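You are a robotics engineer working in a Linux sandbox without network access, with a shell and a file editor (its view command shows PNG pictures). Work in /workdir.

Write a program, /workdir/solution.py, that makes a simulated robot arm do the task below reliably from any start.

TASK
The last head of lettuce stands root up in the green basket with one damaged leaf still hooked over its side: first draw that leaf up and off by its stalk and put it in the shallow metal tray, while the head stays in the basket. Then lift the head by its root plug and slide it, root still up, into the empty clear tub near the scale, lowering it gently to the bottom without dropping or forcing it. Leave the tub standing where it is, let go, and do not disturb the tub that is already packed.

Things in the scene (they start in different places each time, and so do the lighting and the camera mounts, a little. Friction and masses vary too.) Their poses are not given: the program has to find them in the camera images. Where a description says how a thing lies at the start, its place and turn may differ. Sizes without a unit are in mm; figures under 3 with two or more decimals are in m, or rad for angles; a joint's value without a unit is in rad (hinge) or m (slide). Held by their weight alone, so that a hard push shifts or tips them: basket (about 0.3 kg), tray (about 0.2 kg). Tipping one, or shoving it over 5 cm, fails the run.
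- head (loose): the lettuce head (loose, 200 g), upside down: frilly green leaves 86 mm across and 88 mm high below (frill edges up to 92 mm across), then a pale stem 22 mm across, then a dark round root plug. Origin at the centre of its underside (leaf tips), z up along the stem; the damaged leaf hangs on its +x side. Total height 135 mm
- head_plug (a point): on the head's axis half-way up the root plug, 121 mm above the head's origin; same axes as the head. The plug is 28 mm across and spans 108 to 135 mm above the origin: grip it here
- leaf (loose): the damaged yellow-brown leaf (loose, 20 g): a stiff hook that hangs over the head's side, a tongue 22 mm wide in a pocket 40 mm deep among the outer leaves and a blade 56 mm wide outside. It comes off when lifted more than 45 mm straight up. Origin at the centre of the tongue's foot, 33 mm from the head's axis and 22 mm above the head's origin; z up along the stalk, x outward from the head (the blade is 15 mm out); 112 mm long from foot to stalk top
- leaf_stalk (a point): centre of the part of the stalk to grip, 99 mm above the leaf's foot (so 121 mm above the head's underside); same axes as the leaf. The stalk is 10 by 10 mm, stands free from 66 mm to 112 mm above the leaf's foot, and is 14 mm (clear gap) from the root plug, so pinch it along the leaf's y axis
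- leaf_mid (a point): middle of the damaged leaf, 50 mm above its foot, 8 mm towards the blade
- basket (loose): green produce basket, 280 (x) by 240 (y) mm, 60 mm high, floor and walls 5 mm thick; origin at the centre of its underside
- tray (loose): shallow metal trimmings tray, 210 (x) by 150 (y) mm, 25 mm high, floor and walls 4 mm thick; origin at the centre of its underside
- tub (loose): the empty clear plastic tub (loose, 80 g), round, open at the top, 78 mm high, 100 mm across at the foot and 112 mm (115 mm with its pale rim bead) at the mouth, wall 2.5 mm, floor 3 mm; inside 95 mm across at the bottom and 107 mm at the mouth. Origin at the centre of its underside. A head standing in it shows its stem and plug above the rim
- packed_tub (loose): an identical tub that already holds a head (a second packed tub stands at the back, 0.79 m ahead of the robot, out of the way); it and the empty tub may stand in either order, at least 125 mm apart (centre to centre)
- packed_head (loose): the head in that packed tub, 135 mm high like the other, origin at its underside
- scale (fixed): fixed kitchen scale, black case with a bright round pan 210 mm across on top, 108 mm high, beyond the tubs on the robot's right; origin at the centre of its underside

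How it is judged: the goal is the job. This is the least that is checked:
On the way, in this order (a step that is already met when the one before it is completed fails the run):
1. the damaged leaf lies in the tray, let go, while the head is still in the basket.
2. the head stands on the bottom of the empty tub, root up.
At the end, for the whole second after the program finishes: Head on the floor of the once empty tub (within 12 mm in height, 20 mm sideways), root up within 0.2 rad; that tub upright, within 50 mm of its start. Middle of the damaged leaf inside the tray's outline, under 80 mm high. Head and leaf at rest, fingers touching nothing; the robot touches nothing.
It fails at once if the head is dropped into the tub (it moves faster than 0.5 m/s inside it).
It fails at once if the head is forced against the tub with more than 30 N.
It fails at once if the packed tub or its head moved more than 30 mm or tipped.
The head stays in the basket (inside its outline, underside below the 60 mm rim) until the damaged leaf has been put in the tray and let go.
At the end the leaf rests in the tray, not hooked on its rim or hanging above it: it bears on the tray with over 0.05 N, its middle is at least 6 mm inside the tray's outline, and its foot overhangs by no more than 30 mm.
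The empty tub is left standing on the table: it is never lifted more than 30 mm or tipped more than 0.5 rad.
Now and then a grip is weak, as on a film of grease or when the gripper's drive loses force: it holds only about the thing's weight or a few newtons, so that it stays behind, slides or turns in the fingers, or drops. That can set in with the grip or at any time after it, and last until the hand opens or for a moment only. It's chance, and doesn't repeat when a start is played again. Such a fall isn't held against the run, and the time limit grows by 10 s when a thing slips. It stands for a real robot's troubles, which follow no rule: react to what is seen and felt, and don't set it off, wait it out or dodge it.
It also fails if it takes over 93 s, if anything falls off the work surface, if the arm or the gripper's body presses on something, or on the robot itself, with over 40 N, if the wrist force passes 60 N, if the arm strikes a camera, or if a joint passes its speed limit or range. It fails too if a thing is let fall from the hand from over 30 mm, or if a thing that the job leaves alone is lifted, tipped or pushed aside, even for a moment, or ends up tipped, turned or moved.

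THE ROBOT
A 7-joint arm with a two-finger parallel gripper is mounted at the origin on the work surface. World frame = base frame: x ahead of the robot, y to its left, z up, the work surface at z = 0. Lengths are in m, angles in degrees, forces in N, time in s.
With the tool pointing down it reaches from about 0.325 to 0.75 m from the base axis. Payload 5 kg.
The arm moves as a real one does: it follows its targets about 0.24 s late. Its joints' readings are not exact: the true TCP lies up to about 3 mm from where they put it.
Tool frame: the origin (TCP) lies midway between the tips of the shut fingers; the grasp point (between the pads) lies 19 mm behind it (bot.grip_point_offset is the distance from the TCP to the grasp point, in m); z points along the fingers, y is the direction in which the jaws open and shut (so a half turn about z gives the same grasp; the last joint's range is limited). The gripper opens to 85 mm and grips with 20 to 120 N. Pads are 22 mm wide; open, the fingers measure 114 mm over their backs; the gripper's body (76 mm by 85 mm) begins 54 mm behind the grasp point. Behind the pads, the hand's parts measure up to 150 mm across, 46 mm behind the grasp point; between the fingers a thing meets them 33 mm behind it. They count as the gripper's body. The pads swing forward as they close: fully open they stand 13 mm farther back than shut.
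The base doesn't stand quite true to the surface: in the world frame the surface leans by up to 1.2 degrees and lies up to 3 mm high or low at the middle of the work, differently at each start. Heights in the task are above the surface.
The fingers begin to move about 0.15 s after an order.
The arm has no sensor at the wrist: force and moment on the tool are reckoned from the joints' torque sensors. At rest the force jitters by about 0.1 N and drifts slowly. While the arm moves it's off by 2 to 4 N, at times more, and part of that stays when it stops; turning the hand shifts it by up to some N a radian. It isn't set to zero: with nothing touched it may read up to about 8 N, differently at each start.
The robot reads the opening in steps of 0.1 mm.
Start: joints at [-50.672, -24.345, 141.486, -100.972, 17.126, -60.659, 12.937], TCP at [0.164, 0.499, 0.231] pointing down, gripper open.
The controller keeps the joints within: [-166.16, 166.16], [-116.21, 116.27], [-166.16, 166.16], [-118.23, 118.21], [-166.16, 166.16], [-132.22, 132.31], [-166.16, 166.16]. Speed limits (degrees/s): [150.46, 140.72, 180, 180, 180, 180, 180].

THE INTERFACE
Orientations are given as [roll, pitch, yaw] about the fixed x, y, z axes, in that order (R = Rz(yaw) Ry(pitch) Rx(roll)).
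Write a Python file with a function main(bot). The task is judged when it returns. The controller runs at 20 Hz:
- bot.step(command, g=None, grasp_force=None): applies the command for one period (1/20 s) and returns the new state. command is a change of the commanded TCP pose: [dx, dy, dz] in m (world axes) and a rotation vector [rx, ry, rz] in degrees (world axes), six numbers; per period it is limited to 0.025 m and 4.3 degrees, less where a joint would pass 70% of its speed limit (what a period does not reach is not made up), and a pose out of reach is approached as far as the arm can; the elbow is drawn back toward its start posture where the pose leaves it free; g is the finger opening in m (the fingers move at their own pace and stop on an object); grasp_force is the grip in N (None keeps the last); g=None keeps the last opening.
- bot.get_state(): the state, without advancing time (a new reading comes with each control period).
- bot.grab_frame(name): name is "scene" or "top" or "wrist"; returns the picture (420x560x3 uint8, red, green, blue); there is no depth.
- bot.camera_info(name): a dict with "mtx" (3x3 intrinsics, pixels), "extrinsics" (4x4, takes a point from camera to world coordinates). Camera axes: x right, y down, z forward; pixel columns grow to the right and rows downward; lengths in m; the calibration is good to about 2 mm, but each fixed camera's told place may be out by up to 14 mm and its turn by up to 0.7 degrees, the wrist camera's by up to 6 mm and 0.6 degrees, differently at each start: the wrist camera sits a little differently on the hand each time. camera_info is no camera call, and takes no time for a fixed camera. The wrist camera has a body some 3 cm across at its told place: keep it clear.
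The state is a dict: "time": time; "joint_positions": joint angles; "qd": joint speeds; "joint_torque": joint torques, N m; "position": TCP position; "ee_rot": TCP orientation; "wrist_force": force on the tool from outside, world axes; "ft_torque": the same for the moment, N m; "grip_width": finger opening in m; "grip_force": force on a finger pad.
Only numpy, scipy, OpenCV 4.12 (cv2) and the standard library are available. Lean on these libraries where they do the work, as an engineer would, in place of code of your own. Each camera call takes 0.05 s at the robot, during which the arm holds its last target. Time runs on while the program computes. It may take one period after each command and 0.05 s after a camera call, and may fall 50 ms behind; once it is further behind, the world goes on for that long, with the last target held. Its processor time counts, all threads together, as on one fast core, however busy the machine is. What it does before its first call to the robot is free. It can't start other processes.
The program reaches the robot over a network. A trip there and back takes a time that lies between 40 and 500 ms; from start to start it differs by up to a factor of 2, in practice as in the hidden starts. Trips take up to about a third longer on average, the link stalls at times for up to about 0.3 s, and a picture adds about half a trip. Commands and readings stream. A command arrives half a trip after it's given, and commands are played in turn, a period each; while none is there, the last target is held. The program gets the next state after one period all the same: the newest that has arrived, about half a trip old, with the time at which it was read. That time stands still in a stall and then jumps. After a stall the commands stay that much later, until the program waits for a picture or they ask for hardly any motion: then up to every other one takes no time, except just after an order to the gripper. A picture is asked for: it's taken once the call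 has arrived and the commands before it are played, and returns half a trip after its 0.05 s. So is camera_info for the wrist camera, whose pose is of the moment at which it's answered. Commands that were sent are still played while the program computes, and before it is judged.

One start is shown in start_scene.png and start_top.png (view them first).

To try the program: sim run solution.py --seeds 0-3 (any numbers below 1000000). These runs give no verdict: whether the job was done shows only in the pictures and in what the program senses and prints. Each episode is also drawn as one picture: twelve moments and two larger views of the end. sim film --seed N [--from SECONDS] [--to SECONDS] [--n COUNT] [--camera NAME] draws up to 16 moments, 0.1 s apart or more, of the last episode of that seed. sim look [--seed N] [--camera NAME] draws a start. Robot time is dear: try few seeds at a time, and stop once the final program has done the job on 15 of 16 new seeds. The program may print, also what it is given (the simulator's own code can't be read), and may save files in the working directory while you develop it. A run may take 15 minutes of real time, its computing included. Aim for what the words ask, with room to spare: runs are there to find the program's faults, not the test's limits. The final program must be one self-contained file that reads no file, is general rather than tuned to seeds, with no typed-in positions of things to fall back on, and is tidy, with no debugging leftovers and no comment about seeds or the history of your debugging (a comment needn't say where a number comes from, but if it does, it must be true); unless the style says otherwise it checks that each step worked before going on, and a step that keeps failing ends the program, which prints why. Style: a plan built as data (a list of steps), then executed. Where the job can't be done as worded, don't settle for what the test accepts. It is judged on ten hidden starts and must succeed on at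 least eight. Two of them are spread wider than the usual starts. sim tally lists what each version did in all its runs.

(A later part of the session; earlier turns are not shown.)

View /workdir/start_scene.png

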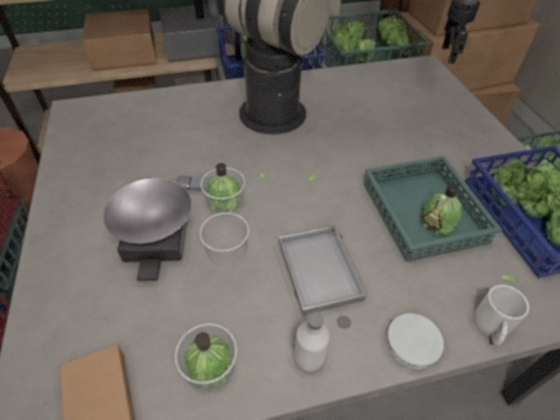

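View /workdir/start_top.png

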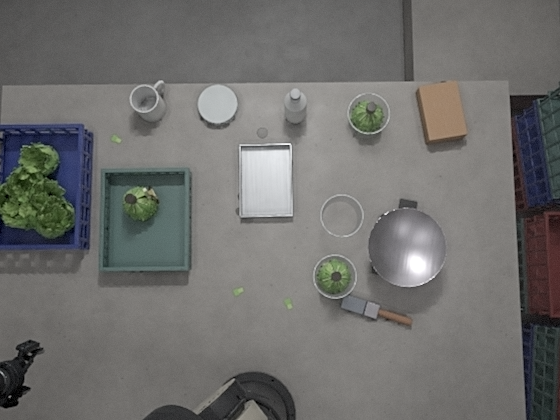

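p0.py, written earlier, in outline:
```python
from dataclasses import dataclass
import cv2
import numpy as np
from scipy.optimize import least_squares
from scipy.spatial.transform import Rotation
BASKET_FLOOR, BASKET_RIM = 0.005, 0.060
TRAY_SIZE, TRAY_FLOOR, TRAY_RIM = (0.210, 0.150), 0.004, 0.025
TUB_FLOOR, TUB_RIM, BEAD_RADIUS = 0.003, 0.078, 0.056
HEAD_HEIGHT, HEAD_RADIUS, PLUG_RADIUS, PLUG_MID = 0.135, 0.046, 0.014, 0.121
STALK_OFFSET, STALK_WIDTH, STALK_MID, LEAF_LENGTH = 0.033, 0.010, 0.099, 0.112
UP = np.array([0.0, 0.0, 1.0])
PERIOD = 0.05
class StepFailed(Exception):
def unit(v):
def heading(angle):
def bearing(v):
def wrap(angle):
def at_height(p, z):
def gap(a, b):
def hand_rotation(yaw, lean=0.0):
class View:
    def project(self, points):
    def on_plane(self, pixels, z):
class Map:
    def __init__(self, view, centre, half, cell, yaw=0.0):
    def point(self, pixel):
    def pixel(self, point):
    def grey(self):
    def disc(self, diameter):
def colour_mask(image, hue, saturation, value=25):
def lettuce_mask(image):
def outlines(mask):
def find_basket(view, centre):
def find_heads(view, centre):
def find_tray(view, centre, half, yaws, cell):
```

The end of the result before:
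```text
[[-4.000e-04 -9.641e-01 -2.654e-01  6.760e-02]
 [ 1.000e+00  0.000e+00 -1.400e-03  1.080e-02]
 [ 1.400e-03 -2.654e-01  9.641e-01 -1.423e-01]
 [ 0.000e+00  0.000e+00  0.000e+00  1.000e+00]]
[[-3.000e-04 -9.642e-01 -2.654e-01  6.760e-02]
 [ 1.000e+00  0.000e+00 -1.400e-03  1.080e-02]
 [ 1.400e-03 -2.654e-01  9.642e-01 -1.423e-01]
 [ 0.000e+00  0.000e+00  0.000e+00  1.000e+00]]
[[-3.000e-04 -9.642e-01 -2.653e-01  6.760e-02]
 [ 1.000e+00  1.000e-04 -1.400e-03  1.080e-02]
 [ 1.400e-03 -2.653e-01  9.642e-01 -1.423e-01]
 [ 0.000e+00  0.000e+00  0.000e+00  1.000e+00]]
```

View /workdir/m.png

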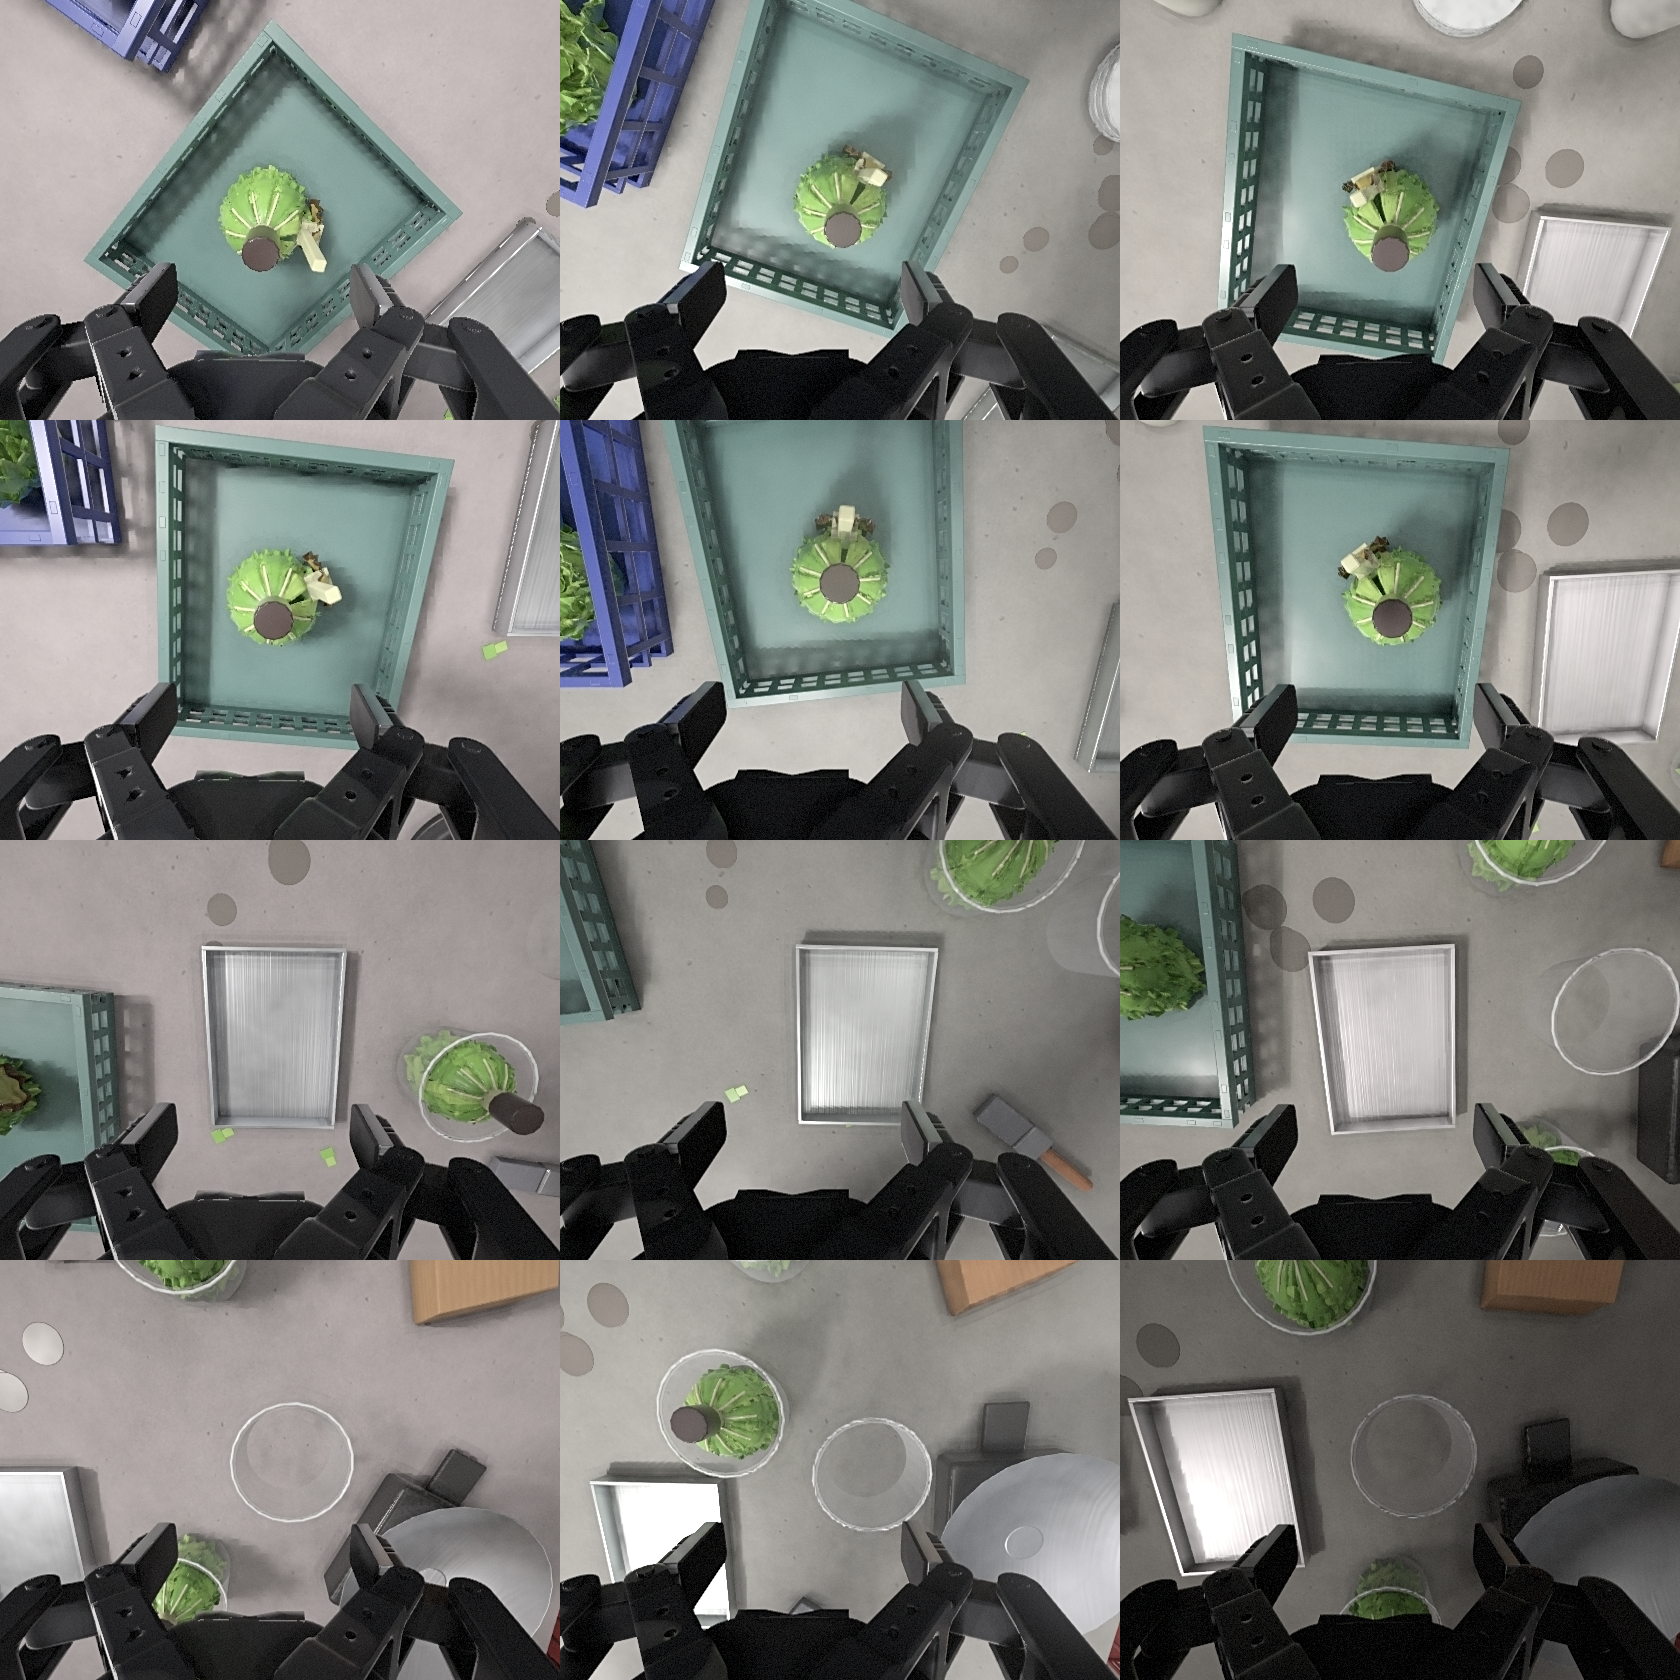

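```bash
cd /workdir; cat > kin.py <<'E'
import pickle,glob,itertools,numpy as np
from scipy.spatial.transform import Rotation as Ro
from scipy.optimize import least_squares
np.set_printoptions(precision=4,suppress=True,linewidth=150)
L=[pickle.load(open(f,'rb'))[0] for f in sorted(glob.glob('d/p_*'))]
S=[x[2] for l in L for x in l[::8]]
Q=np.radians([s['joint_positions'] for s in S]); P=np.array([s['position'] for s in S]); R=Ro.from_euler('xyz',[s['ee_rot'] for s in S],degrees=True)
def chain(Q,sg):
    r=Ro.identity(len(Q)); out=[]
    for i in range(7):
        r=r*Ro.from_euler('zy'[i%2],(sg[i]*Q[:,i])[:,None]); out.append(r)
    return out
res=[]
for sg in itertools.product([1,-1],repeat=7):
    d=chain(Q,sg)[-1].inv()*R; m=d.mean(); res.append(((d*m.inv()).magnitude().mean(),sg,m.as_euler('xyz',degrees=True)))
res.sort(key=lambda x:x[0]); print(res[:3])
for r in res[:2]:
  c=chain(Q,r[1]); A=np.concatenate([np.tile(np.eye(3),(len(Q),1,1))]+[x.as_matrix() for x in c],2).reshape(-1,24)
  x=np.linalg.lstsq(A,P.ravel(),rcond=1e-4)[0]; print(x.reshape(8,3),np.abs(A@x-P.ravel()).max())
E
python3 kin.py
```

```text
[(np.float64(8.856320150891288e-16), (1, 1, 1, -1, 1, -1, 1), array([   0.    ,    0.    , -179.9875])), (np.float64(0.269841051590799), (1, -1, 1, 1, 1, 1, 1), array([   0.2532,    6.3731, -179.9734])), (np.float64(0.5330425902010281), (1, 1, 1, 1, -1, -1, -1), array([178.994 ,   1.5112,  -2.1853]))]
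[[-0.      0.      0.1813]
 [-0.      0.0553  0.1813]
 [ 0.      0.0553  0.2106]
 [-0.     -0.0478  0.2106]
 [-0.     -0.0478  0.1701]
 [ 0.     -0.0346  0.1701]
 [-0.     -0.0346  0.1865]
 [-0.      0.      0.1865]] 1.2212453270876722e-15
[[ 0.002  -0.001   0.0233]
 [-0.0517  0.0782  0.0233]
 [ 0.0234  0.0782 -0.1898]
 [-0.0734 -0.0242 -0.1898]
 [ 0.0073 -0.0242 -0.1532]
 [-0.0159 -0.0397 -0.1532]
 [-0.0617 -0.0397 -0.1908]
 [ 0.0033 -0.0029 -0.1908]] 0.0775926974424184
```

```bash
cd /workdir; cat > ctl.py <<'E'
import pickle,glob,itertools,numpy as np
from scipy.spatial.transform import Rotation as Ro
np.set_printoptions(precision=2,suppress=True,linewidth=170)
AX=np.array([[0,0,1],[0,1,0],[0,0,1],[0,-1,0],[0,0,1],[0,-1,0],[0,0,1.]])
OFF=np.array([[0,.1106,.3626],[0,0,0],[0,-.0956,.4212],[0,0,0],[0,-.0692,.3402],[0,0,0],[0,0,.373]])
LIM=np.radians([166.16,116.2,166.16,118.2,166.16,132.2,166.16]); VM=np.radians([150.46,140.72,180,180,180,180,180])*.7*.05
Q0=np.radians([-50.672, -24.345, 141.486, -100.972, 17.126, -60.659, 12.937])
def fk(q):
    Rs=Ro.from_rotvec(AX*q[:,None]).as_matrix(); R=np.eye(3); p=np.zeros(3); ps=[]; ax=[]
    for i in range(7):
        ps.append(p); ax.append(R@AX[i]); R=R@Rs[i]; p=p+R@OFF[i]
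    ps=np.array(ps); ax=np.array(ax)
    return p,R@np.diag([-1,-1,1.]),np.vstack([np.cross(ax,p-ps).T,ax.T]),ps
def step(q,dp,dr,k,it,lam):
    p,R,J,_=fk(q); tp=p+dp; tR=dr.as_matrix()@R; q0=q
    for i in range(it):
        if i: p,R,J,_=fk(q)
        e=np.r_[tp-p,Ro.from_matrix(tR@R.T).as_rotvec()]
        Ji=J.T@np.linalg.inv(J@J.T+lam*np.eye(6))
        dq=Ji@e
        if i==0: dq=dq+k*(np.eye(7)-np.linalg.pinv(J)@J)@(Q0-q)
        q=np.clip(q+dq,-LIM,LIM)
    return q0+(q-q0)/max(1,np.max(np.abs(q-q0)/VM))
if __name__=='__main__':
  L=[pickle.load(open(f,'rb'))[0] for f in sorted(glob.glob('d/p_*'))]
  l=L[2]
  for i in range(0,len(l),6):
    s=l[i][2]; print(i,round(s['time'],2),l[i][0]*1e3,(s['position']-l[i][0])*1e3,s['joint_positions'].round(1),np.abs(s['qd']).max().round(1),s['wrist_force'].round(1))
E
python3 ctl.py
```

```text
0 0.83 [163.99 498.37 231.09] [-0.48  0.43  0.05] [ -50.7  -24.4  141.5 -101.    17.1  -60.7   12.9] 0.1 [ 1.9  2.2 -3.8]
6 1.14 [186.64 479.72 229.17] [-23.13  19.07   1.97] [ -50.7  -24.4  141.5 -101.    17.1  -60.7   12.9] 0.1 [ 1.9  2.2 -4. ]
12 1.46 [240.17 435.64 224.64] [-64.37  52.73   4.99] [ -51.4  -23.5  141.3 -102.4   16.6  -60.    11.6] 9.8 [ 1.3  2.7 -4.6]
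18 1.76 [317.06 372.31 218.14] [-98.23  81.66   9.09] [ -54.9  -20.6  140.7 -106.2   15.3  -58.4    7. ] 18.4 [ 1.1  3.2 -5.3]
24 2.04 [406.52 298.64 210.57] [-131.71  110.11   12.33] [ -61.4  -18.6  140.5 -109.3   14.2  -56.8   -0.6] 35.7 [ 0.7  3.6 -4.9]
30 2.33 [495.97 224.97 202.99] [-142.7   119.82   14.22] [ -74.3  -19.1  141.8 -109.5   14.4  -55.9  -13.2] 56.2 [ 0.5  2.4 -4.9]
36 2.61 [572.86 161.65 196.49] [-133.24  112.91   14.1 ] [ -91.8  -23.8  145.  -104.4   16.2  -56.4  -28.4] 64.1 [ 1.3  2.7 -4. ]
42 2.91 [626.39 117.57 191.96] [-100.78   84.06   11.2 ] [-109.9  -31.2  148.6  -94.5   18.1  -59.2  -42.5] 54.2 [ 1.4  2.2 -4.5]
48 3.26 [649.04  98.91 190.04] [-45.58  35.35   5.37] [-125.3  -39.5  151.6  -81.2   19.5  -64.   -53.1] 34.7 [ 0.8  3.7 -4.6]
54 3.54 [649.52  98.52 190.  ] [-10.08   3.71   1.02] [-132.   -44.1  152.7  -73.5   20.   -67.1  -57.1] 17.8 [ 0.6  3.  -4.8]
60 3.83 [649.52  98.52 190.  ] [-0.84  0.13  0.88] [-133.4  -45.3  153.   -71.    20.3  -68.2  -58.2] 2.4 [ 0.4  2.3 -4.6]
66 4.16 [649.52  98.52 190.  ] [-0.29  1.7   0.64] [-133.4  -45.5  153.   -70.7   20.5  -68.4  -58.4] 1.0 [ 0.5  3.2 -4. ]
72 4.45 [649.52  98.52 190.  ] [-0.05  0.37  0.11] [-133.5  -45.6  152.9  -70.7   20.6  -68.4  -58.5] 0.4 [ 0.7  2.9 -5.4]
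78 5.07 [649.52  98.52 190.  ] [ 0.09 -0.37  0.1 ] [-133.5  -45.7  152.7  -70.7   20.7  -68.4  -58.6] 0.1 [ 0.2  2.8 -4.9]
84 5.36 [649.52  98.52 190.  ] [ 0.14 -0.39  0.51] [-133.2  -45.8  152.1  -70.7   21.2  -68.4  -56.5] 20.0 [ 0.8  3.2 -3.8]
90 5.67 [649.52  98.52 190.  ] [ 0.05 -0.17  0.38] [-132.   -46.9  148.8  -70.6   24.   -68.7  -45.3] 52.3 [ 4.   2.2 -3.9]
96 5.97 [649.52  98.52 190.  ] [ 0.02 -0.22  0.09] [-130.3  -48.7  143.9  -70.5   28.2  -69.4  -26.6] 65.2 [ 4.6  1.6 -3.5]
102 6.28 [649.52  98.52 190.  ] [ 0.04 -0.31 -0.36] [-129.1  -50.3  140.1  -70.3   31.6  -70.1   -8.6] 48.6 [ 6.6  0.  -4.3]
108 6.58 [649.52  98.52 190.  ] [-0.07  0.09 -0.48] [-128.8  -50.7  139.3  -70.3   32.4  -70.2    0.6] 13.4 [ 6.6 -1.4 -4.3]
114 6.87 [649.52  98.52 190.  ] [0.17 0.9  0.63] [-129.2  -50.   140.7  -70.3   31.1  -70.     2.7] 5.0 [ 5.8 -1.  -5.1]
120 7.17 [649.52  98.52 190.  ] [0.06 0.11 0.19] [-129.7  -49.4  142.2  -70.4   29.8  -69.7    3.7] 4.6 [ 6.2 -1.3 -3.9]
126 7.78 [649.52  98.52 190.  ] [0.01 0.15 0.21] [-130.4  -48.4  144.6  -70.6   27.6  -69.2    5.2] 2.3 [ 7.5 -1.  -5.2]
132 8.12 [649.52  98.52 190.  ] [0.07 0.05 0.11] [-130.5  -48.3  144.9  -70.6   27.4  -69.2    5.5] 4.7 [ 7.4 -1.2 -4.3]
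138 8.43 [649.52  98.52 190.  ] [ 0.68 -0.96  0.81] [-130.4  -48.5  144.1  -70.6   28.1  -69.2   12.1] 39.7 [ 6.9 -3.3 -4.1]
144 8.73 [649.52  98.52 190.  ] [ 0.14 -1.4   0.15] [-129.3  -50.   140.7  -70.4   31.2  -69.9   28.6] 65.2 [ 7.9 -4.5 -4.6]
150 9.0 [649.52  98.52 190.  ] [ 0.11 -1.56 -0.27] [-128.3  -51.6  137.2  -70.2   34.3  -70.7   46.5] 64.4 [ 5.4 -7.5 -3.9]
156 9.32 [649.52  98.52 190.  ] [ 0.11 -1.72 -0.7 ] [-127.8  -52.6  135.2  -70.    36.1  -71.2   63.2] 33.0 [ 5.  -8.3 -4.1]
162 9.63 [649.52  98.52 190.  ] [-0.08  0.47 -0.25] [-128.   -52.   136.4  -70.    35.1  -70.9   68.4] 7.2 [ 4.  -9.7 -4.5]
168 9.93 [649.52  98.52 190.  ] [ 0.19 -0.02  0.55] [-128.5  -51.1  138.2  -70.2   33.4  -70.5   69.9] 6.2 [  4.1 -10.5  -3.3]
174 10.22 [649.52  98.52 190.  ] [0.01 0.07 0.05] [-129.   -50.4  139.9  -70.3   31.8  -70.1   71. ] 5.5 [  4.1 -10.   -3.7]
180 10.92 [645.39  98.52 190.  ] [ 4.26 -0.05  0.33] [-129.7  -49.3  142.5  -70.5   29.5  -69.6   72.6] 0.3 [ 4.2 -9.5 -3.4]
186 11.22 [632.13  98.52 190.  ] [15.15 -0.43 -1.38] [-129.9  -48.6  143.8  -71.1   28.2  -69.1   70.4] 22.5 [ 4.9 -9.4 -4.4]
192 11.48 [617.34  98.52 190.  ] [22.45 -0.04 -0.09] [-130.3  -46.   147.3  -73.4   24.9  -67.6   61.2] 46.5 [ 5.8 -8.4 -4.6]
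198 11.82 [609.69  98.52 190.  ] [14.78  0.32  0.46] [-131.1  -41.7  153.2  -77.6   19.4  -65.2   42.6] 57.4 [ 7.3 -5.5 -4.7]
204 12.08 [609.52  98.52 190.  ] [4.44 0.65 1.41] [-131.7  -39.   156.8  -80.3   16.1  -63.8   29.5] 36.1 [ 7.3 -3.6 -3.2]
210 12.42 [609.52  98.52 190.  ] [ 0.66 -0.68  0.89] [-131.7  -38.3  157.4  -81.4   15.5  -63.3   23.7] 5.3 [ 6.4 -3.2 -4.6]
216 12.71 [609.52  98.52 190.  ] [ 0.    0.08 -0.26] [-131.1  -38.6  156.5  -81.5   16.1  -63.3   22.8] 2.8 [ 7.9 -2.6 -4.2]
222 13.0 [609.52  98.52 190.  ] [0.2  0.08 0.28] [-130.7  -38.7  155.8  -81.5   16.7  -63.3   22.2] 2.5 [ 8.1 -3.1 -4.1]
228 13.7 [632.99  98.52 172.4 ] [-23.38   0.18  17.72] [-130.2  -39.1  154.6  -81.5   17.6  -63.3   21.5] 0.2 [ 7.4 -3.4 -4.1]
234 14.0 [649.52  98.52 160.  ] [-29.56   2.09  25.85] [-131.   -40.7  154.7  -79.5   18.2  -63.5   20.9] 17.6 [ 7.4 -2.5 -3.7]
240 14.27 [649.52  98.52 160.  ] [-6.73 -2.65  0.63] [-134.   -46.1  155.5  -74.2   19.2  -64.2   19.9] 14.6 [ 6.5 -3.4 -4.7]
246 14.57 [649.52  98.52 160.  ] [0.   0.88 2.41] [-134.4  -46.5  155.5  -72.9   19.6  -64.4   19.5] 2.2 [ 6.7 -3.4 -4.5]
252 14.9 [649.52  98.52 160.  ] [-0.02  0.4   0.52] [-134.3  -46.8  155.2  -72.8   19.9  -64.4   19.2] 1.7 [ 7.3 -3.5 -4.1]
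258 15.55 [649.52  98.52 165.73] [ 0.1   0.12 -5.42] [-134.1  -47.   154.7  -72.8   20.3  -64.5   19. ] 0.2 [ 6.4 -4.1 -4.5]
264 15.83 [649.52  98.52 214.27] [ -0.28  -0.11 -53.63] [-134.1  -47.   154.6  -72.8   20.3  -64.6   18.9] 3.7 [ 6.3 -3.5 -4.7]
270 16.13 [642.17  76.95 218.26] [  7.4   22.03 -26.18] [-133.8  -45.3  153.5  -70.5   20.   -68.6   19.3] 19.3 [ 6.6 -3.1 -4.9]
276 16.4 [610.39 -16.36 210.75] [ 39.07 113.27   7.48] [-133.6  -43.7  152.6  -68.9   19.7  -71.5   19.4] 5.9 [ 7.3 -2.4 -4.7]
282 16.76 [ 576.22 -116.66  202.67] [ 49.07 145.59  10.41] [-136.4  -39.7  152.   -77.3   18.8  -67.8   13.8] 29.4 [ 7.5 -1.7 -5.1]
288 17.06 [ 564.93 -149.81  200.  ] [28.08 80.23  7.38] [-142.8  -35.5  151.7  -85.4   18.   -63.6    5.2] 29.2 [ 7.6 -2.6 -4.7]
294 17.35 [ 564.93 -149.81  200.  ] [ 3.7  10.15  1.77] [-148.7  -34.2  151.6  -88.7   17.8  -61.6   -1.2] 11.4 [ 7.2 -3.9 -3.7]
300 17.65 [ 564.93 -149.81  200.  ] [0.64 1.95 0.01] [-149.3  -34.3  151.3  -89.1   18.   -61.3   -2.7] 1.8 [ 6.1 -3.8 -6.1]
306 17.94 [ 564.93 -149.81  200.  ] [0.22 0.51 0.17] [-149.2  -34.4  150.8  -89.1   18.3  -61.3   -3. ] 1.2 [ 6.9 -2.4 -4.8]
312 18.62 [ 565.17 -151.21  200.  ] [0.04 1.45 0.16] [-148.9  -34.6  150.1  -89.1   18.8  -61.3   -3.5] 0.5 [ 7.3 -2.7 -4.5]
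318 18.88 [ 575.42 -211.19  200.  ] [-10.36  61.47   0.13] [-148.9  -34.6  150.1  -89.1   18.9  -61.3   -3.6] 0.8 [ 7.8 -3.2 -4.2]
324 19.22 [ 592.06 -308.52  200.  ] [-20.13 131.93   1.98] [-152.8  -36.4  150.5  -85.7   19.2  -62.8   -6.6] 29.3 [ 7.4 -0.9 -3.5]
330 19.53 [ 600. -355.  200.] [-13.35  87.27   4.15] [-163.9  -44.7  146.9  -72.9   25.5  -69.   -17.9] 68.3 [ 8.7 -1.8 -3.4]
336 19.82 [ 600. -355.  200.] [-20.44  19.19  -8.34] [-166.1  -62.3  121.4  -62.9   49.   -79.2  -34.4] 50.5 [ 6.3 -4.9 -4.2]
342 20.13 [ 600. -355.  200.] [-11.96  22.11  -0.56] [-166.1  -63.9  117.2  -61.9   53.9  -80.9  -37.8] 8.4 [ 6.7 -2.8 -4. ]
348 20.42 [ 600. -355.  200.] [-11.75  21.87  -0.39] [-166.1  -64.   116.9  -61.8   54.1  -81.   -37.9] 4.6 [ 8.  -3.4 -4.3]
354 20.73 [ 600. -355.  200.] [-12.56  21.33  -2.68] [-166.1  -64.3  116.8  -61.8   54.2  -81.   -38. ] 1.0 [ 7.8 -2.5 -4.1]
360 21.36 [ 570. -355.  200.] [17.75 21.37 -1.7 ] [-166.1  -64.2  116.8  -61.8   54.2  -81.   -38. ] 0.5 [ 6.8 -3.  -4. ]
366 21.65 [ 560. -355.  200.] [11.97 17.79 -3.02] [-165.4  -63.4  116.2  -65.2   54.2  -80.   -39.9] 22.7 [ 7.7 -2.8 -4.3]
372 21.97 [ 560. -355.  200.] [-9.24 20.87 -0.14] [-163.4  -61.5  115.2  -71.    54.2  -78.3  -43.2] 5.6 [ 6.5 -2.5 -4.5]
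378 22.15 [ 560. -355.  200.] [-11.98  20.73  -2.04] [-163.2  -61.5  115.1  -71.5   54.2  -78.1  -43.5] 1.3 [ 7.3 -3.  -4.4]
384 22.54 [ 560. -355.  200.] [-12.56  21.1   -2.51] [-163.1  -61.6  115.1  -71.6   54.2  -78.1  -43.6] 0.4 [ 7.6 -3.  -4.4]
390 23.23 [ 560.15 -348.81  200.6 ] [-12.61  14.98  -2.63] [-163.1  -61.5  115.1  -71.7   54.1  -78.1  -43.6] 0.0 [ 7.4 -2.8 -4.7]
396 23.53 [ 561.23 -303.7   205.  ] [-14.39 -29.28  -7.18] [-162.9  -61.4  115.1  -71.9   54.   -77.9  -44.3] 10.1 [ 7.5 -3.4 -4.3]
402 23.81 [ 562.89 -234.59  211.74] [-16.08 -74.45 -11.62] [-159.4  -59.6  115.4  -75.1   52.8  -76.6  -51.2] 38.3 [ 7.  -2.5 -4.1]
408 24.06 [ 564.35 -173.81  217.66] [-15.51 -90.16 -12.85] [-153.1  -56.   116.7  -80.1   49.9  -74.   -62.1] 45.6 [ 5.4 -1.9 -4.9]
414 24.41 [ 564.93 -149.81  220.  ] [-11.81 -37.34  -6.01] [-143.3  -48.2  121.1  -86.6   43.2  -69.4  -75.8] 19.0 [ 3.8  2.2 -4.2]
420 24.73 [ 564.93 -149.81  220.  ] [-15.64 -14.04  -7.89] [-139.9  -45.5  123.6  -89.1   39.3  -67.4  -81.5] 19.2 [ 2.2  1.4 -4.9]
426 25.02 [ 564.93 -149.81  220.  ] [-11.86  18.87  -1.49] [-136.6  -41.2  126.9  -90.8   35.5  -65.6  -84.6] 10.1 [ 2.3  2.1 -4.6]
432 25.32 [ 564.93 -149.81  220.  ] [-12.86  24.38  -6.13] [-143.   -37.2  133.3  -91.3   38.   -64.2  -89. ] 48.1 [ 1.6  4.  -3. ]
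438 25.59 [ 564.93 -149.81  220.  ] [-15.05  25.51   2.2 ] [-160.5  -35.5  142.9  -89.    51.9  -67.2 -103.4] 90.1 [ 2.5  2.9 -1. ]
444 25.78 [ 564.93 -149.81  220.  ] [-23.64  15.86   5.16] [-165.9  -46.4  130.7  -87.1   72.2  -82.  -119.3] 111.9 [1.8 1.4 1.4]
450 26.22 [ 564.93 -149.81  220.  ] [-24.04  27.6  -17.42] [-166.1  -69.8  107.3  -87.5   97.6 -107.7 -132. ] 9.5 [ 1.1  1.3 -1.3]
456 26.52 [ 564.93 -149.81  220.  ] [-17.98  30.63   1.56] [-166.1  -68.4  106.6  -87.6   98.6 -108.7 -132.5] 4.3 [1.2 1.2 1.4]
462 27.37 [ 564.93 -149.81  220.  ] [-19.55  30.21  -4.19] [-166.1  -69.2  106.4  -87.6   98.7 -108.8 -132.5] 0.1 [ 2.3  1.2 -0. ]
468 27.66 [ 564.93 -149.81  220.  ] [-21.01  26.3   -5.96] [-165.9  -68.9  106.3  -87.7   97.9 -108.  -132.1] 10.3 [1.5 1.3 0.1]
474 27.95 [ 564.93 -149.81  220.  ] [-21.47  25.33  -5.52] [-158.8  -65.7  103.1  -88.6   90.2 -101.  -127.3] 42.2 [ 1.5 -0.3 -0.2]
480 28.25 [ 564.93 -149.81  220.  ] [-20.98  30.55  -4.17] [-144.3  -65.6   96.5  -88.3   76.8  -91.6 -116.1] 45.4 [ 2.5  2.4 -2.3]
486 28.42 [ 564.93 -149.81  220.  ] [-21.06  32.    -5.92] [-137.9  -67.7   95.   -87.3   69.7  -87.9 -109.6] 38.0 [ 1.4  2.6 -3.8]
492 28.85 [ 564.93 -149.81  220.  ] [-19.26  30.7   -2.97] [-132.7  -66.8   97.8  -86.7   60.5  -82.7 -101.4] 5.1 [ 1.7  3.5 -5.8]
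498 29.12 [ 564.93 -149.81  220.  ] [-20.77  27.99  -5.55] [-132.4  -65.6   99.9  -86.7   58.2  -81.2  -97.2] 27.3 [ 2.2  2.  -4.4]
504 29.43 [ 564.93 -149.81  220.  ] [-20.18  30.21  -4.31] [-132.7  -63.   103.2  -85.8   55.2  -80.5  -84.6] 50.6 [ 3.9  1.9 -4.8]
510 29.75 [ 564.93 -149.81  220.  ] [-19.82  29.6   -4.77] [-134.4  -61.9  105.7  -83.8   53.7  -81.5  -65.7] 66.6 [ 4.6  1.  -4.8]
516 30.07 [ 564.93 -149.81  220.  ] [-20.19  28.66  -4.79] [-136.7  -61.2  107.6  -81.7   53.6  -83.3  -42.9] 74.3 [ 6.7 -1.9 -5.2]
522 30.37 [ 564.93 -149.81  220.  ] [-20.29  28.31  -4.97] [-138.8  -60.4  108.8  -80.6   54.4  -84.5  -20.4] 73.6 [ 7.2 -3.5 -5.3]
528 30.64 [ 564.93 -149.81  220.  ] [-20.23  28.64  -4.64] [-140.1  -59.4  109.7  -80.6   55.3  -84.6   -0.8] 66.5 [ 5.5 -6.  -5.4]
534 30.93 [ 564.93 -149.81  220.  ] [-20.24  28.58  -4.61] [-140.6  -57.8  110.7  -81.8   55.8  -83.5   17. ] 53.8 [ 4.6 -7.2 -5.6]
540 31.24 [ 564.93 -149.81  220.  ] [-20.11  28.37  -4.67] [-140.6  -55.7  112.2  -83.4   55.3  -81.4   31. ] 36.0 [ 4.5 -8.7 -5.7]
546 31.55 [ 564.93 -149.81  220.  ] [-20.19  28.3   -4.65] [-140.5  -53.2  114.8  -84.6   53.1  -79.1   39.1] 16.0 [ 2.7 -9.8 -4.7]
552 31.82 [ 564.93 -149.81  220.  ] [-20.64  25.21  -4.99] [-137.9  -50.7  115.9  -87.5   49.7  -74.7   42.4] 31.2 [  3.4 -10.1  -4. ]
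558 32.15 [ 564.93 -149.81  220.  ] [-18.98  30.22  -6.85] [-120.   -53.3  108.  -101.3   44.8  -58.7   48. ] 63.2 [  2.8 -10.9  -2.3]
564 32.47 [ 564.93 -149.81  220.  ] [-19.86  34.08  -9.36] [-104.9  -69.5  103.5 -112.7   45.8  -44.6   55.2] 56.2 [ 1.8 -9.3  0. ]
570 32.75 [ 564.93 -149.81  220.  ] [-20.05  30.46  -5.52] [-100.9  -79.1  103.  -115.7   47.8  -40.8   58. ] 6.4 [ 2.8 -8.1  1.7]
576 33.05 [ 564.93 -149.81  220.  ] [-19.56  30.77  -4.67] [-100.8  -78.5  102.8 -116.    48.2  -40.4   58.4] 0.8 [ 2.2 -8.4  1.8]
```

```bash
cd /workdir; cat > fit.py <<'E'
from ctl import *
from multiprocessing import Pool
L=[pickle.load(open(f,'rb'))[0] for f in sorted(glob.glob('d/p_*'))]
def run(a):
    errs=[];pe=[]
    for l in L:
        q=Q0.copy(); p=np.array([0.1635, 0.4988, 0.2311]); r=Ro.from_euler('xyz',[179.9806,0.0246,71.8517],degrees=True)
        for i,(tp,tr,s) in enumerate(l):
            tr=Ro.from_rotvec(tr); q=step(q,tp-p,tr*r.inv(),*a); p,r=tp,tr
            if i+1<len(l) and l[i+1][2]['time']-s['time']>.3 and np.abs(s['qd']).max()<6:
                errs.append(np.abs(np.degrees(q)-l[i+1][2]['joint_positions']).max()); pe.append(np.linalg.norm(fk(q)[0]-s['position'])*1e3)
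    return np.mean(errs),np.mean(pe),a,np.array(errs).round(0),np.array(pe).round(0)
with Pool(4) as P: R=P.map(run,list(itertools.product([.01,.02,.03,.05],[1,2,3,5,8],[1e-4,2.5e-3])))
for r in sorted(R,key=lambda r:r[0])[:5]: print(*r)
for r in sorted(R,key=lambda r:r[1])[:3]: print(*r)
E
OMP_NUM_THREADS=1 python3 fit.py
```

```text
15.055246736569016 35.88025003600985 (0.02, 8, 0.0025) [ 3.  2.  7.  9.  9.  7. 28. 30. 15.  4.  1. 10. 13. 12. 62. 11. 12. 15.  2.  3. 11. 13. 11.  9. 28. 30. 50.] [  0.   0.   0.   0.   0.   1.  83.  84.  83.   0.   0.   0.   0.   1.  77.  80.  79. 134.   0.   0.   0.   0.   0.   0.  80.  80. 185.]
15.093671893168754 37.084642209565 (0.03, 8, 0.0025) [ 3.  3.  6.  9.  9.  8. 29. 30. 14.  4.  0.  9. 13. 12. 62. 12. 12. 14.  2.  2. 10. 13. 11. 10. 29. 30. 52.] [  0.   0.   0.   0.   0.   1.  86.  86.  86.   0.   0.   0.   0.   1.  79.  81.  81. 140.   0.   0.   0.   0.   0.   0.  82.  83. 192.]
15.14029035159518 36.24576332647237 (0.02, 8, 0.0001) [ 3.  2.  7.  9.  9.  7. 28. 30. 15.  4.  1. 10. 13. 12. 62. 12. 12. 15.  2.  3. 11. 13. 11.  9. 28. 30. 50.] [  0.   0.   0.   0.   0.   1.  85.  85.  84.   0.   0.   0.   0.   1.  78.  80.  80. 134.   0.   0.   0.   0.   0.   0.  81.  81. 185.]
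15.167240390941553 37.63517859471344 (0.03, 8, 0.0001) [ 3.  3.  6.  9.  9.  8. 29. 30. 14.  4.  0.  9. 13. 12. 63. 12. 13. 14.  2.  2. 10. 13. 11. 10. 29. 30. 52.] [  0.   0.   0.   0.   0.   1.  87.  88.  87.   0.   0.   0.   0.   1.  80.  84.  83. 141.   0.   0.   0.   0.   0.   0.  84.  84. 193.]
15.230858190715526 34.490166016342876 (0.01, 8, 0.0025) [ 3.  1.  8. 11. 10.  7. 27. 29. 16.  4.  3. 13. 15. 13. 61. 11. 11. 15.  2.  5. 14. 13. 11.  9. 26. 28. 48.] [  0.   0.   0.   0.   0.   1.  80.  80.  80.   0.   0.   0.   0.   1.  72.  80.  80. 126.   0.   0.   0.   0.   0.   0.  76.  76. 175.]
15.230858190715526 34.490166016342876 (0.01, 8, 0.0025) [ 3.  1.  8. 11. 10.  7. 27. 29. 16.  4.  3. 13. 15. 13. 61. 11. 11. 15.  2.  5. 14. 13. 11.  9. 26. 28. 48.] [  0.   0.   0.   0.   0.   1.  80.  80.  80.   0.   0.   0.   0.   1.  72.  80.  80. 126.   0.   0.   0.   0.   0.   0.  76.  76. 175.]
15.30413239307811 34.695501789248425 (0.01, 8, 0.0001) [ 3.  1.  8. 11. 10.  7. 27. 29. 17.  4.  3. 13. 15. 13. 61. 11. 12. 15.  2.  5. 14. 13. 11.  9. 26. 28. 48.] [  0.   0.   0.   0.   0.   1.  81.  81.  81.   0.   0.   0.   0.   1.  74.  80.  79. 125.   0.   0.   0.   0.   0.   0.  77.  77. 175.]
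15.055246736569016 35.88025003600985 (0.02, 8, 0.0025) [ 3.  2.  7.  9.  9.  7. 28. 30. 15.  4.  1. 10. 13. 12. 62. 11. 12. 15.  2.  3. 11. 13. 11.  9. 28. 30. 50.] [  0.   0.   0.   0.   0.   1.  83.  84.  83.   0.   0.   0.   0.   1.  77.  80.  79. 134.   0.   0.   0.   0.   0.   0.  80.  80. 185.]
```

```bash
cd /workdir; cat >> ctl.py <<'E'
def step(q,dp,dr,k,it,lam,W):
    p,R,J,_=fk(q); tp=p+dp; tR=dr.as_matrix()@R; q0=q
    for i in range(it):
        if i: p,R,J,_=fk(q)
        e=np.r_[tp-p,Ro.from_matrix(tR@R.T).as_rotvec()]
        free=np.ones(7)
        for _ in range(3):
            Jf=J*free
            dq=Jf.T@np.linalg.solve(Jf@Jf.T+lam*np.eye(6),e)
            if i==0 and free.all():
                n=np.linalg.svd(J)[2][-1]; dq=dq+k*n*(n@(np.array(W)*(Q0-q)))
            bad=np.abs(q+dq)>LIM+1e-9
            if not (bad&(np.abs(q)>=LIM-1e-6)).any(): break
            free[bad]=0
        q=np.clip(q+dq,-LIM,LIM)
    return q0+(q-q0)/max(1,np.max(np.abs(q-q0)/VM))
E
sed -i 's/itertools.product(.*/itertools.product([.015,.03,.05,.08],[4],[1e-4],[(1,1,1,1,1,1,1),(0,1,1,1,1,1,0),(0,1,1,1,1,1,1),(1,1,1,1,1,1,0),(0,0,1,0,0,0,0),(0,1,1,1,0,0,0),(1,1,1,1,0,0,0),(0,0,1,0,1,0,0)])))/' fit.py; OMP_NUM_THREADS=1 python3 fit.py
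```

```text
3.730234183873335 2.4274313397656266 (0.03, 4, 0.0001, (0, 1, 1, 1, 1, 1, 0)) [ 2.  1.  4.  5.  4.  2.  1. 22.  8.  0.  1.  2.  1.  0.  1.  1. 10.  3.  0.  2.  3.  0.  0.  0.  1. 22.  2.] [0. 0. 0. 0. 0. 1. 9. 9. 7. 0. 0. 0. 0. 1. 5. 6. 5. 2. 0. 0. 0. 0. 0. 0. 6. 6. 5.]
4.94414290737213 2.4890102283086653 (0.05, 4, 0.0001, (0, 1, 1, 1, 1, 1, 0)) [ 4.  4.  9.  8.  5.  1.  1. 22.  8.  1.  4.  7.  1.  0.  1.  2. 10.  3.  0.  5.  7.  1.  1.  1.  1. 22.  2.] [0. 0. 0. 0. 0. 1. 9. 9. 7. 0. 0. 0. 0. 1. 5. 6. 5. 2. 0. 0. 0. 0. 0. 0. 6. 6. 5.]
5.737883337294976 5.178413333588736 (0.015, 4, 0.0001, (0, 1, 1, 1, 1, 1, 0)) [ 0.  1.  3.  1.  0.  0.  1. 13.  8.  1.  2.  5.  3.  2. 64.  8.  8.  9.  0.  2.  4.  2.  0.  1.  1. 13.  2.] [ 0.  0.  0.  0.  0.  1.  9.  9.  8.  0.  0.  0.  0.  1. 23. 23. 23. 22.  0.  0.  0.  0.  0.  0.  6.  6.  5.]
6.12321704080079 5.2332963360201425 (0.03, 4, 0.0001, (0, 1, 1, 1, 0, 0, 0)) [ 2.  1.  2.  0.  0.  1.  1. 14.  4.  1.  3.  4.  4.  3. 66.  8.  8. 10.  1.  3.  4.  3.  2.  2.  1. 14.  2.] [ 0.  0.  0.  0.  0.  1.  9.  9.  8.  0.  0.  0.  0.  1. 23. 23. 24. 23.  0.  0.  0.  0.  0.  0.  6.  6.  5.]
6.452274673579228 4.710435037185158 (0.05, 4, 0.0001, (0, 1, 1, 1, 0, 0, 0)) [ 3.  0.  3.  5.  3.  2.  1. 21.  3.  2.  1.  1.  1.  2. 66.  9. 11.  6.  2.  0.  1.  3.  3.  3.  1. 21.  2.] [ 0.  0.  0.  0.  0.  1.  9.  9.  7.  0.  0.  0.  0.  1. 23. 23. 23. 10.  0.  0.  0.  0.  0.  0.  6.  6.  5.]
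3.730234183873335 2.4274313397656266 (0.03, 4, 0.0001, (0, 1, 1, 1, 1, 1, 0)) [ 2.  1.  4.  5.  4.  2.  1. 22.  8.  0.  1.  2.  1.  0.  1.  1. 10.  3.  0.  2.  3.  0.  0.  0.  1. 22.  2.] [0. 0. 0. 0. 0. 1. 9. 9. 7. 0. 0. 0. 0. 1. 5. 6. 5. 2. 0. 0. 0. 0. 0. 0. 6. 6. 5.]
4.94414290737213 2.4890102283086653 (0.05, 4, 0.0001, (0, 1, 1, 1, 1, 1, 0)) [ 4.  4.  9.  8.  5.  1.  1. 22.  8.  1.  4.  7.  1.  0.  1.  2. 10.  3.  0.  5.  7.  1.  1.  1.  1. 22.  2.] [0. 0. 0. 0. 0. 1. 9. 9. 7. 0. 0. 0. 0. 1. 5. 6. 5. 2. 0. 0. 0. 0. 0. 0. 6. 6. 5.]
8.448503585486709 4.542918601681147 (0.08, 4, 0.0001, (0, 1, 1, 1, 1, 1, 0)) [ 6.  7. 13.  9.  5.  0.  1. 22.  8.  2.  6. 10.  0.  0. 64.  9. 15.  3.  1.  7.  9.  3.  1.  2.  1. 22.  2.] [ 0.  0.  0.  0.  0.  1.  9.  9.  7.  0.  0.  0.  0.  1. 23. 23. 23.  5.  0.  0.  0.  0.  0.  0.  6.  6.  5.]
```

```bash
cd /workdir; cat > ex.py <<'E'
from ctl import *
from p0 import hand_rotation,heading
from multiprocessing import Pool
A=(.025,3,1e-4,(0,1,1,1,1,1,0))
class S:
    def __init__(s): s.q=Q0.copy(); s.p,R,_,_=fk(s.q); s.r=Ro.from_matrix(R); s.mz=9; s.qs=[]
    def go(s,p,r=None,speed=.4,rate=80,w=15):
        p=np.array(p); r=s.r if r is None else r; t=(r*s.r.inv()).as_rotvec(); d=np.linalg.norm(p-s.p)
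        T=max(np.pi/2*max(d/speed,np.degrees(np.linalg.norm(t))/rate),2*d**.5,.2); n=int(T/.05)+2
        sh=np.diff(np.r_[(1-np.cos(np.linspace(0,np.pi,n)))/2,np.ones(w)])
        for x in sh:
            s.q=step(s.q,x*(p-s.p),Ro.from_rotvec(x*t),*A); s.mz=min(s.mz,fk(s.q)[3][3][2]); s.qs.append(s.q)
        s.p,s.r=p,r
    def err(s):
        p,R,_,_=fk(s.q); return np.linalg.norm(p-s.p)*1e3+np.degrees((Ro.from_matrix(R)*s.r.inv()).magnitude())*3
def f(a):
    x,y,yaw,lean=a; s=S(); s.go([.55,.2,.2],hand_rotation(0)); yaw=np.radians(yaw); lean=np.radians(lean)
    p=np.array([x,y,0])-.025*heading(yaw)
    s.go(p+[0,0,.2],hand_rotation(yaw),w=0); s.go(p+[0,0,.15],hand_rotation(yaw,lean),rate=50,w=0); s.go(p+[0,0,.06])
    return '%3.0f/%2.0f'%(s.err(),s.mz*100)
if __name__=='__main__':
  Y=[-150,-135,-120,-105,-90,-75,-60,-30,0,30,60,75,90,105,120,135]
  with Pool(4) as P:
    for lean in (40,55):
      print(lean,'     ',' '.join('%6d'%y for y in Y))
      for x in (.4,.47,.55,.62,.7):
        for y in (-.15,.03): print('%.2f %5.2f'%(x,y),*P.map(f,[(x,y,w,lean) for w in Y]))
E
OMP_NUM_THREADS=1 python3 ex.py
```

```text
40         -150   -135   -120   -105    -90    -75    -60    -30      0     30     60     75     90    105    120    135
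0.40 -0.15   0/57   0/58   0/57   0/52  31/25 114/23 179/20 211/22 222/30 150/34  61/50  53/49  52/55  60/58  62/58  56/59
0.40  0.03   0/57   0/57   0/57   0/55   0/51   5/26  73/24 188/20 228/23 233/31 113/71  67/69  43/67  37/65  31/63  27/61
0.47 -0.15   0/54   0/55   0/56   0/56   0/53  36/26  99/24 165/24 143/26 153/73  27/48  37/48  40/49  49/52  52/53  52/53
0.47  0.03   0/53   0/54   0/56   0/57   0/57   0/56  25/26 145/22 171/24 157/73  33/70   0/67   0/65   0/63   0/60   0/58
0.55 -0.15   0/46   0/51   0/53   0/55   0/55   0/55  13/26 101/25 112/25 123/73  19/47  40/49  54/50  64/52  68/53  67/52
0.55  0.03   7/43   0/48   0/51   0/54   0/55   0/55   0/54  73/25 124/24 116/26  10/68   1/65   0/62   0/58   0/55   0/51
0.62 -0.15  37/43   2/40   0/49   0/52   0/54   0/54   0/55  55/26  37/70 115/72  23/47  56/49  80/53  93/54 104/54 119/52
0.62  0.03  64/43  27/42   0/43   0/50   0/53   0/54   0/54  15/29  88/25  15/70   9/66  26/63  12/59   0/53  12/49  54/47
0.70 -0.15 109/44  76/44  30/42   0/46   0/51   0/53   0/53   0/62  36/66   1/62  44/49  85/53 121/54 153/53 151/52 178/50
0.70  0.03 155/40  89/44  61/43  14/41   0/48   0/52   0/53   0/57   6/68   4/67  17/63  40/60  37/55  55/50 103/49 107/45
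55         -150   -135   -120   -105    -90    -75    -60    -30      0     30     60     75     90    105    120    135
0.40 -0.15   0/49   0/51   0/51   0/45  13/26 121/23 228/18 288/19 324/31 209/38 109/46 110/50 122/55 129/53 121/52 106/50
0.40  0.03   0/48   0/50   0/50   0/49   0/46   0/30  64/24 237/18 317/20 318/34 115/64  65/59  43/57  37/55  31/54  27/52
0.47 -0.15   0/44   0/48   0/49   0/49   0/45  48/26 152/23 225/22 217/29 262/73  87/46 103/46 104/48 118/52 122/49 113/46
0.47  0.03   0/38   0/45   0/48   0/50   0/50   0/48  19/26 224/20 255/22 180/71  60/64   0/55   0/54   0/52   0/50   0/47
0.55 -0.15  30/34   0/40   0/46   0/48   0/47   0/42  47/26 171/22 186/25 170/71  80/44 103/47 129/47 124/50 130/51 130/51
0.55  0.03  64/39  24/36   0/41   0/46   0/48   0/48   0/44 133/24 211/24 162/26  11/60   0/55   0/51   0/44  22/43  40/44
0.62 -0.15  87/39  46/35   0/37   0/45   0/47   0/44   0/39 114/25 108/25 163/70  87/45 115/48 143/51 152/53 169/53 187/50
0.62  0.03 134/37  82/35  35/34   0/40   0/46   0/47   0/44  69/26 150/24  43/68  16/59   8/54   2/41  38/44  67/46 128/43
0.70 -0.15 165/39 121/43  70/36   1/34   0/44   0/44   0/41  17/62 113/66  11/54 103/46 149/50 186/52 226/51 236/49 254/47
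0.70  0.03 208/35 144/42 107/43  55/35   0/39   0/45   0/44   0/45  77/67  30/65  35/58  38/53  50/42  97/44 152/42 181/42
```

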